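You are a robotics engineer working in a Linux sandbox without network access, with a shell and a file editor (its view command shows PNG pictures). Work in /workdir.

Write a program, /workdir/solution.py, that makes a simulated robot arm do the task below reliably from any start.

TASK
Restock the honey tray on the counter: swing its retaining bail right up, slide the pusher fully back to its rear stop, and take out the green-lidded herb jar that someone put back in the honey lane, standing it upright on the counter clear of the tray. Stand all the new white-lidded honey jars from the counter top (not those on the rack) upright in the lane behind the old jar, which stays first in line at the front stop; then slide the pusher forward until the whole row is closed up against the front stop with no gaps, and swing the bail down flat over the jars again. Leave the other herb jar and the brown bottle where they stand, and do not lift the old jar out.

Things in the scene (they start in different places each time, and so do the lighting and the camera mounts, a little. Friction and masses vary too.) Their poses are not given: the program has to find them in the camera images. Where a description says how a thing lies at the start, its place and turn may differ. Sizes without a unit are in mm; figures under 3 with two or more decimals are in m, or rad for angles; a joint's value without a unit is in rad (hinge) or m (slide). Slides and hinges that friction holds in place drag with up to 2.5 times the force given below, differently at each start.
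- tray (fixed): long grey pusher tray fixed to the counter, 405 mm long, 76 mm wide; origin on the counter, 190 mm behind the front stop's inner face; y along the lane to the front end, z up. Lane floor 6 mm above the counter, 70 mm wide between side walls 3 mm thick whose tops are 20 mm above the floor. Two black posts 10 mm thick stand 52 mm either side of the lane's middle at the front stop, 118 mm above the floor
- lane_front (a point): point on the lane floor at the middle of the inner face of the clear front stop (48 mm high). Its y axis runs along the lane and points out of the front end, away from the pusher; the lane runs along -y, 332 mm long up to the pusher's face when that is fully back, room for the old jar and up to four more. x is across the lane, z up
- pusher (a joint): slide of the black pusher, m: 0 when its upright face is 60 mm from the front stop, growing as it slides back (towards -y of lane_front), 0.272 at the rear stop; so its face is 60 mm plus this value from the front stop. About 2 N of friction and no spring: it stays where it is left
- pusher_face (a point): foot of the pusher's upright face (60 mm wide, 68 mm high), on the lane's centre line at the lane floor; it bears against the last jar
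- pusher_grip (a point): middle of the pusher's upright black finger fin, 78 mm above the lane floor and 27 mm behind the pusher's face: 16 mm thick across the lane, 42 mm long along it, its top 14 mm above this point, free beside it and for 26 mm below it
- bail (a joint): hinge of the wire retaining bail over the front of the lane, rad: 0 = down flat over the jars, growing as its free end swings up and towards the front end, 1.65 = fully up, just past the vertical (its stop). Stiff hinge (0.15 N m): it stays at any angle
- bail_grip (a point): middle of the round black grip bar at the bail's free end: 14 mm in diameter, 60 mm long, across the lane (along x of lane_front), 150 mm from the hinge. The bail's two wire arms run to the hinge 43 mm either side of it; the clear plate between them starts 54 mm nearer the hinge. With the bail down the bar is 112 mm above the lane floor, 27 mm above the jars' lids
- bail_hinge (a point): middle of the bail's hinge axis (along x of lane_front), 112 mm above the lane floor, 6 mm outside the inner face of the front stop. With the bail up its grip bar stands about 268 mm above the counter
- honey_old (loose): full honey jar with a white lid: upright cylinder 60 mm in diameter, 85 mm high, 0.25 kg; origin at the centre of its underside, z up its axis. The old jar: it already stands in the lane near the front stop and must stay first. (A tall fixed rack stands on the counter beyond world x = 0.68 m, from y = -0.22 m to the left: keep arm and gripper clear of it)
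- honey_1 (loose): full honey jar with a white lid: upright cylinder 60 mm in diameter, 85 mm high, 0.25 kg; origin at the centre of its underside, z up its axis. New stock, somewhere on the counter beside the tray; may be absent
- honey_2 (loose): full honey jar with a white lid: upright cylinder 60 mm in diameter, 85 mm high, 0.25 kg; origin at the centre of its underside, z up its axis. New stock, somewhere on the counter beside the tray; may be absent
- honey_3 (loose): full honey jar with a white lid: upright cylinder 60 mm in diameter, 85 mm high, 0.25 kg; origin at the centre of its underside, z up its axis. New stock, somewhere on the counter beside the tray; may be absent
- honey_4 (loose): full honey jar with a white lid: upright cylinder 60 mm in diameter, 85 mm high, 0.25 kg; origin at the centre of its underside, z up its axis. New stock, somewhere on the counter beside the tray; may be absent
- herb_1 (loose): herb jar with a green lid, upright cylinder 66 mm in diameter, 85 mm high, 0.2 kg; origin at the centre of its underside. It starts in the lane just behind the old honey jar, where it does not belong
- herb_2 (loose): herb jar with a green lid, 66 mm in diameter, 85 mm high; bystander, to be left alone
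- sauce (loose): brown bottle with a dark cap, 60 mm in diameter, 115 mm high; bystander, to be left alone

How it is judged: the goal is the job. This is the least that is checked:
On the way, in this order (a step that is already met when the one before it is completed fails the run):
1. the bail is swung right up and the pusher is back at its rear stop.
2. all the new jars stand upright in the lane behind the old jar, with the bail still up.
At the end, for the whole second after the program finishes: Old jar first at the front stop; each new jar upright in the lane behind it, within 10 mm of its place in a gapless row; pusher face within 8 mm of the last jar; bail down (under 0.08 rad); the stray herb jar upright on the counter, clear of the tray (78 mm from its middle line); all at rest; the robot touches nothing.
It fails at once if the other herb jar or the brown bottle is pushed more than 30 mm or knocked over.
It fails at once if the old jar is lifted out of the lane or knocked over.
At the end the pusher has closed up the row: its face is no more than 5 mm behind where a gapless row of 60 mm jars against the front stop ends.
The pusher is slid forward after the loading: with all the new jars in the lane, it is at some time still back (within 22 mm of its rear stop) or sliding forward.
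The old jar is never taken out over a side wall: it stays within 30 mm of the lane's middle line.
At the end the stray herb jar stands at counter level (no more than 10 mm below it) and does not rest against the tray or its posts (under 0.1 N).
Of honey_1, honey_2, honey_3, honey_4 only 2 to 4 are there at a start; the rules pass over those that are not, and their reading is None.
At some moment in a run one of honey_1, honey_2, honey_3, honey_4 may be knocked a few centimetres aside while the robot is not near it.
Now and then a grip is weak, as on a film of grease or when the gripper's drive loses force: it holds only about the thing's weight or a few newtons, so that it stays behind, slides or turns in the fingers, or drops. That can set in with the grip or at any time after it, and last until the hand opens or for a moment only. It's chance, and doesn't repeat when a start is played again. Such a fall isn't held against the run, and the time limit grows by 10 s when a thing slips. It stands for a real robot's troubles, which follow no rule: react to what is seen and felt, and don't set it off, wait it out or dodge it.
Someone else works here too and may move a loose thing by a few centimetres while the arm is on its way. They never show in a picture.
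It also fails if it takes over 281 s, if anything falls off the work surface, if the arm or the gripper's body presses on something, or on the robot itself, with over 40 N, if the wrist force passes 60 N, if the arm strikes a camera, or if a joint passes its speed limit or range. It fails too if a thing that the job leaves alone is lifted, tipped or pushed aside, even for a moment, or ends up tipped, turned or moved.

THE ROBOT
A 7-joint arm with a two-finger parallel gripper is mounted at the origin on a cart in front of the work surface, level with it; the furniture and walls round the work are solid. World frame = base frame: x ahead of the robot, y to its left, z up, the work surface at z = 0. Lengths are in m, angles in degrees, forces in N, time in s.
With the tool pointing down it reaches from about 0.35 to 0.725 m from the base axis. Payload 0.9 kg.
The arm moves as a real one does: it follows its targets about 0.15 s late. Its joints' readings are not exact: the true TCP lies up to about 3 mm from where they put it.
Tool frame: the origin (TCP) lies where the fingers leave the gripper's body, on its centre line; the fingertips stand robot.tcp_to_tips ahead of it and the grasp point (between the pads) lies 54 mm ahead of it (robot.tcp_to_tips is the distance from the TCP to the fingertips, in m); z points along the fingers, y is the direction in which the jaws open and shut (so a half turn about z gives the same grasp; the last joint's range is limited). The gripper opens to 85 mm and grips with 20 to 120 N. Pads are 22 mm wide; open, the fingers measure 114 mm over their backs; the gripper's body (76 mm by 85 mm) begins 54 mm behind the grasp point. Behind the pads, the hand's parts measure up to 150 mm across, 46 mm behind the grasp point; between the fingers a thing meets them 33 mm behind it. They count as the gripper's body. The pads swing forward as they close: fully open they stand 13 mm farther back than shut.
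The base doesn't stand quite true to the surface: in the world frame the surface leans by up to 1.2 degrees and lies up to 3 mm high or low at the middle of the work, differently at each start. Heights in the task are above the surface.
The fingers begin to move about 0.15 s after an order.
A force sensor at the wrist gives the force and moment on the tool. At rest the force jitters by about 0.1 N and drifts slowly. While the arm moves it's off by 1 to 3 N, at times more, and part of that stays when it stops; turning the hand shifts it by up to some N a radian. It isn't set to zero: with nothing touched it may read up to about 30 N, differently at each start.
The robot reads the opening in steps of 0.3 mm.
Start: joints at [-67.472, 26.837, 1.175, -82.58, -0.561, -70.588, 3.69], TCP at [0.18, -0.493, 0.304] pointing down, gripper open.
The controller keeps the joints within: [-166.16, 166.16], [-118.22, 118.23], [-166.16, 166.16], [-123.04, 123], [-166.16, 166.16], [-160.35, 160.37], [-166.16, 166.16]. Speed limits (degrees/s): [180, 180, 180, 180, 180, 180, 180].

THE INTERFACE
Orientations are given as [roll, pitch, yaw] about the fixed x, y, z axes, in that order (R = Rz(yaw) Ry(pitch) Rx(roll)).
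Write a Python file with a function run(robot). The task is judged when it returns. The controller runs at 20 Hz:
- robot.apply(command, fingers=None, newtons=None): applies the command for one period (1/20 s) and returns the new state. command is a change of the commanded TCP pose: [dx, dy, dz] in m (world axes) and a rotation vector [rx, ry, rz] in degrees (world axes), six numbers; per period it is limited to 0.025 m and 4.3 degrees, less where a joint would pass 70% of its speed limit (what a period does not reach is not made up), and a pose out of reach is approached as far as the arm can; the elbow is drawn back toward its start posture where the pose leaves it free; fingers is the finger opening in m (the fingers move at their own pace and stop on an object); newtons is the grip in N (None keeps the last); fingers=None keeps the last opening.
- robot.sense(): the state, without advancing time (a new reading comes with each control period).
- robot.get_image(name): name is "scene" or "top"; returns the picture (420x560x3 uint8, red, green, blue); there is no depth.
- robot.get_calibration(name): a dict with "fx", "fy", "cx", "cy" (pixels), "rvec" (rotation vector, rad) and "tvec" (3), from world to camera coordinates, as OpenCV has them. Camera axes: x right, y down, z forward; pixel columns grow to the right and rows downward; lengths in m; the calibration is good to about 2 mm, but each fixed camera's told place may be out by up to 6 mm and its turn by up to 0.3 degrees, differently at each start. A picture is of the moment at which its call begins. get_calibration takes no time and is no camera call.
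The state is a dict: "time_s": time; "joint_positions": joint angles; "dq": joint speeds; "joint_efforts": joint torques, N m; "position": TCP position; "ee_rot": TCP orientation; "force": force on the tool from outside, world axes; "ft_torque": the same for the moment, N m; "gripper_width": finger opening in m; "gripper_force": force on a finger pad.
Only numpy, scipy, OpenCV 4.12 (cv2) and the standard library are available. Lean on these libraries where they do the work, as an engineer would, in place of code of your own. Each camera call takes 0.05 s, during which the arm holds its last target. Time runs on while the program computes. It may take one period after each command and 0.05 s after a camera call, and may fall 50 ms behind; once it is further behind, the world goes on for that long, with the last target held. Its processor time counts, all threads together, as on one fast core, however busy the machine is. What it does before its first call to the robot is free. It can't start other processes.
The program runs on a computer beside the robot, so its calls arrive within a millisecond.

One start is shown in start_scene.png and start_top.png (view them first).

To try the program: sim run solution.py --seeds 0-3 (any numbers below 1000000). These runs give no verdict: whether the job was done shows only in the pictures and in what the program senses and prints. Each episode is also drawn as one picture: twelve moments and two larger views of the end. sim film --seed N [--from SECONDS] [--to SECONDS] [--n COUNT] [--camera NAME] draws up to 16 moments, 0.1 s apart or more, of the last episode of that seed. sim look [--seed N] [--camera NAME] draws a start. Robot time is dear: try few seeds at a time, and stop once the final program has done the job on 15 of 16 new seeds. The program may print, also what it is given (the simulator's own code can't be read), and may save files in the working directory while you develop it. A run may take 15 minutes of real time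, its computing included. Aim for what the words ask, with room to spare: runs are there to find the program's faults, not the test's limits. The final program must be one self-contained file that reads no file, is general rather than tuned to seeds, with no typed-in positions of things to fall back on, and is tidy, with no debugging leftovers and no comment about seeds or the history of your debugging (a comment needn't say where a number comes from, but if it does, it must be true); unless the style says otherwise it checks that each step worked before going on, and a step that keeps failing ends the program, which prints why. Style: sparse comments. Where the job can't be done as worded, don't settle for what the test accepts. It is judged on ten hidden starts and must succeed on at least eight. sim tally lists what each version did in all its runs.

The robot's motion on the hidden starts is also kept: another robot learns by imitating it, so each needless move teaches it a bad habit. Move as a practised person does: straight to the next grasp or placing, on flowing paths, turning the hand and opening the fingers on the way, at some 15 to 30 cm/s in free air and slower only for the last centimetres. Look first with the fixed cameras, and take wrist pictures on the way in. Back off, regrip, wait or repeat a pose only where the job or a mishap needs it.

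```bash
cd /workdir; ls -la; sim --help; nproc; python3 -c "import cv2,scipy,numpy;print(cv2.__version__,scipy.__version__,numpy.__version__)"
```

View /workdir/start_scene.png

View /workdir/start_top.png

```text
total 560
drwxr-xr-x  3 agent agent   4096 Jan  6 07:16 .
drwxr-xr-x 23 root  root    4096 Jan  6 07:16 ..
drwxr-xr-x  2 agent agent   4096 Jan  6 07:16 pics
-rw-r--r--  1 agent agent 288624 Jan  1  1970 start_scene.png
-rw-r--r--  1 agent agent 269730 Jan  1  1970 start_top.png
usage: sim [-h] {run,look,film,tally} ...

positional arguments:
  {run,look,film,tally}

options:
  -h, --help            show this help message and exit
4
4.12.0 1.16.1 2.3.5
```

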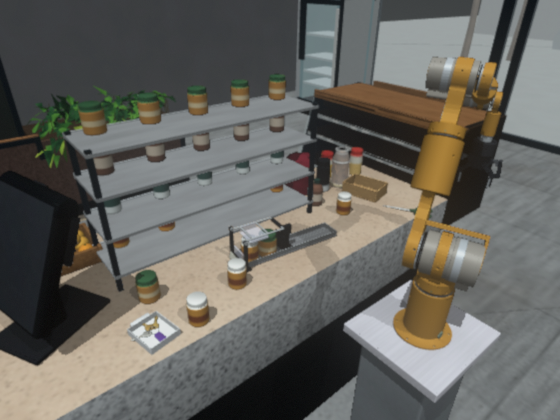

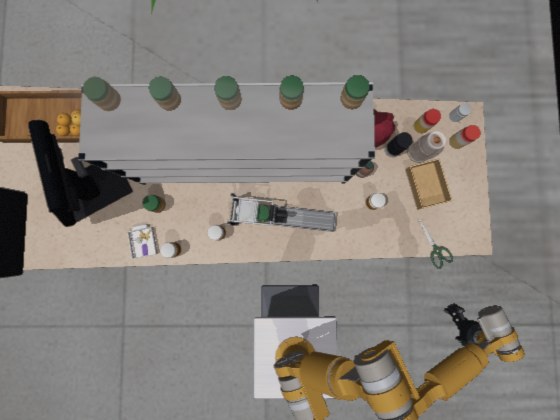

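```bash
cd /workdir; sim run --help; sim look --help; sim film --help; sim tally; ls pics
cat > grab.py <<'E'
import numpy as np, cv2, pickle, os, time
def run(robot):
    d={}
    for n in ("scene","top"):
        d[n]=[robot.get_image(n) for _ in range(3)]
        d[n+"_cal"]=robot.get_calibration(n)
    d['s']=robot.sense()
    print(d['s'],d['top_cal'],d['scene_cal'],robot.tcp_to_tips,[a for a in dir(robot) if a[0]!='_'])
    os.makedirs('data',exist_ok=True)
    pickle.dump(d,open('data/g%d.pkl'%len(os.listdir('data')),'wb'))
E
time sim run grab.py --seeds 0-1
```

```text
usage: sim run [-h] [--seeds SEEDS] [--film] program

positional arguments:
  program

options:
  -h, --help     show this help message and exit
  --seeds SEEDS
  --film
usage: sim look [-h] [--seed SEED] [--camera CAMERA]

options:
  -h, --help       show this help message and exit
  --seed SEED
  --camera CAMERA
usage: sim film [-h] [--seed SEED] [--from START] [--to STOP] [--n N]
                [--camera CAMERA]

options:
  -h, --help       show this help message and exit
  --seed SEED
  --from START
  --to STOP
  --n N
  --camera CAMERA
no runs yet
seed 0: ran (1.6 s)
  peaks (forces smoothed over 0.04 s; joint_speed as a share of its limit): {'wrist_N': 0.02, 'joint_speed': 0.0}
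  printed:
    {'time_s': 0.3, 'joint_positions': array([-67.47123354,  26.87432308,   1.17780405, -82.62731846,
            -0.55506384, -70.5886628 ,   3.68972526]), 'dq': array([ 0.06907339, -0.22301431, -0.07004488,  0.13119756,  0.00989558,
           -0.04906512,  0.12234893]), 'joint_efforts': array([-1.64165635e-01, -2.12674783e+01, -9.29121517e-01,  8.35170643e+00,
           -5.02828905e-01,  1.35092502e-02, -2.57265632e-02]), 'position': array([ 0.18039612, -0.49277107,  0.30327779]), 'ee_rot': array([-1.79996277e+02,  8.49587042e-02, -6.98962423e+01]), 'force': array([  5.38475207,  10.59782943, -17.81145968]), 'ft_torque': array([ 0.3543886 , -0.02516413,  0.10196447]), 'gripper_force': 0.0, 'gripper_width': 0.08556} {'fx': 359.01722184405384, 'fy': 359.01722184405384, 'cx': 278.71032838181327, 'cy': 205.49435439925813, 'rvec': array([ 2.16359746, -2.15893693,  0.10705193]), 'tvec': array([0.0694679 , 0.59504767, 1.34826541])} {'fx': 404.0254836750393, 'fy': 404.0254836750393, 'cx': 279.8656328514116, 'cy': 216.04323020847917, 'rvec': array([ 0.97936175, -2.21024936,  1.22056566]), 'tvec': array([0.3956512 , 0.27138128, 1.13222099])} 0.0726 ['PlanningError', 'apply', 'get_calibration', 'get_image', 'sense', 'tcp_to_tips']
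seed 1: ran (1.6 s)
  peaks (forces smoothed over 0.04 s; joint_speed as a share of its limit): {'wrist_N': 0.08, 'joint_speed': 0.0}
  printed:
    {'time_s': 0.3, 'joint_positions': array([-67.47230511,  26.87368193,   1.17723103, -82.62736116,
            -0.55562799, -70.58853017,   3.69005139]), 'dq': array([-8.30243372e-02,  2.69670626e-02,  3.55743516e-05, -1.60977306e-02,
            4.03097062e-02,  1.74591968e-01, -1.01974687e-01]), 'joint_efforts': array([ 3.18986667e-01, -2.93059296e+01, -7.20893516e-01,  8.28622949e+00,
           -4.64173721e-01,  1.28618751e-02, -2.49406507e-03]), 'position': array([ 0.18038048, -0.49277612,  0.30328424]), 'ee_rot': array([-1.79997034e+02,  8.41834643e-02, -6.98979636e+01]), 'force': array([  1.41727498, -10.21107329,  -4.58498072]), 'ft_torque': array([ 0.02066378, -0.0154941 ,  0.03013801]), 'gripper_force': 0.0, 'gripper_width': 0.08556} {'fx': 359.01722184405384, 'fy': 359.01722184405384, 'cx': 278.71032838181327, 'cy': 205.49435439925813, 'rvec': array([ 2.16960083, -2.21108887,  0.08178868]), 'tvec': array([0.06408935, 0.56029903, 1.36553308])} {'fx': 404.0254836750393, 'fy': 404.0254836750393, 'cx': 279.8656328514116, 'cy': 216.04323020847917, 'rvec': array([ 1.04751126, -2.19280348,  1.23137019]), 'tvec': array([0.43382196, 0.29488827, 1.1279613 ])} 0.0726 ['PlanningError', 'apply', 'get_calibration', 'get_image', 'sense', 'tcp_to_tips']
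2 run

real	0m46.821s
user	0m0.038s
sys	0m0.017s
```

```bash
cd /workdir; ls pics data; time sim look --seed 2; sim look --seed 2 --camera top;  sim look --seed 2 --camera foo; ls -la pics; python3 -c "
import pickle,cv2,numpy as np
for i in (0,1):
  d=pickle.load(open(f'data/g{i}.pkl','rb'))
  t=d['top'][0];s=d['scene'][0]
  print(np.std(t.astype(float)-d['top'][1]))
  a=cv2.resize(t[150:290,110:430],None,fx=5,fy=5,interpolation=cv2.INTER_CUBIC)
  b=cv2.resize(s[170:350,100:420],None,fx=5,fy=5,interpolation=cv2.INTER_CUBIC)
  cv2.imwrite(f'z{i}.png',np.vstack([a,b])[...,::-1])
"
```

```text
data:
g0.pkl
g1.pkl

pics:
picture: /workdir/pics/look_1.png
picture: /workdir/pics/look_2.png
total 572
drwxr-xr-x 2 agent agent   4096 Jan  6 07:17 .
drwxr-xr-x 4 agent agent   4096 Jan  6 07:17 ..
-rw-r--r-- 1 agent agent 302579 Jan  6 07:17 look_1.png
-rw-r--r-- 1 agent agent 272421 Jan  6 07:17 look_2.png
0.9925536981297808
0.936103994009484

real	0m11.134s
user	0m0.080s
sys	0m0.101s
refused: cameras: scene, top
```

View /workdir/z0.png

View /workdir/z1.png

View /workdir/pics/look_2.png

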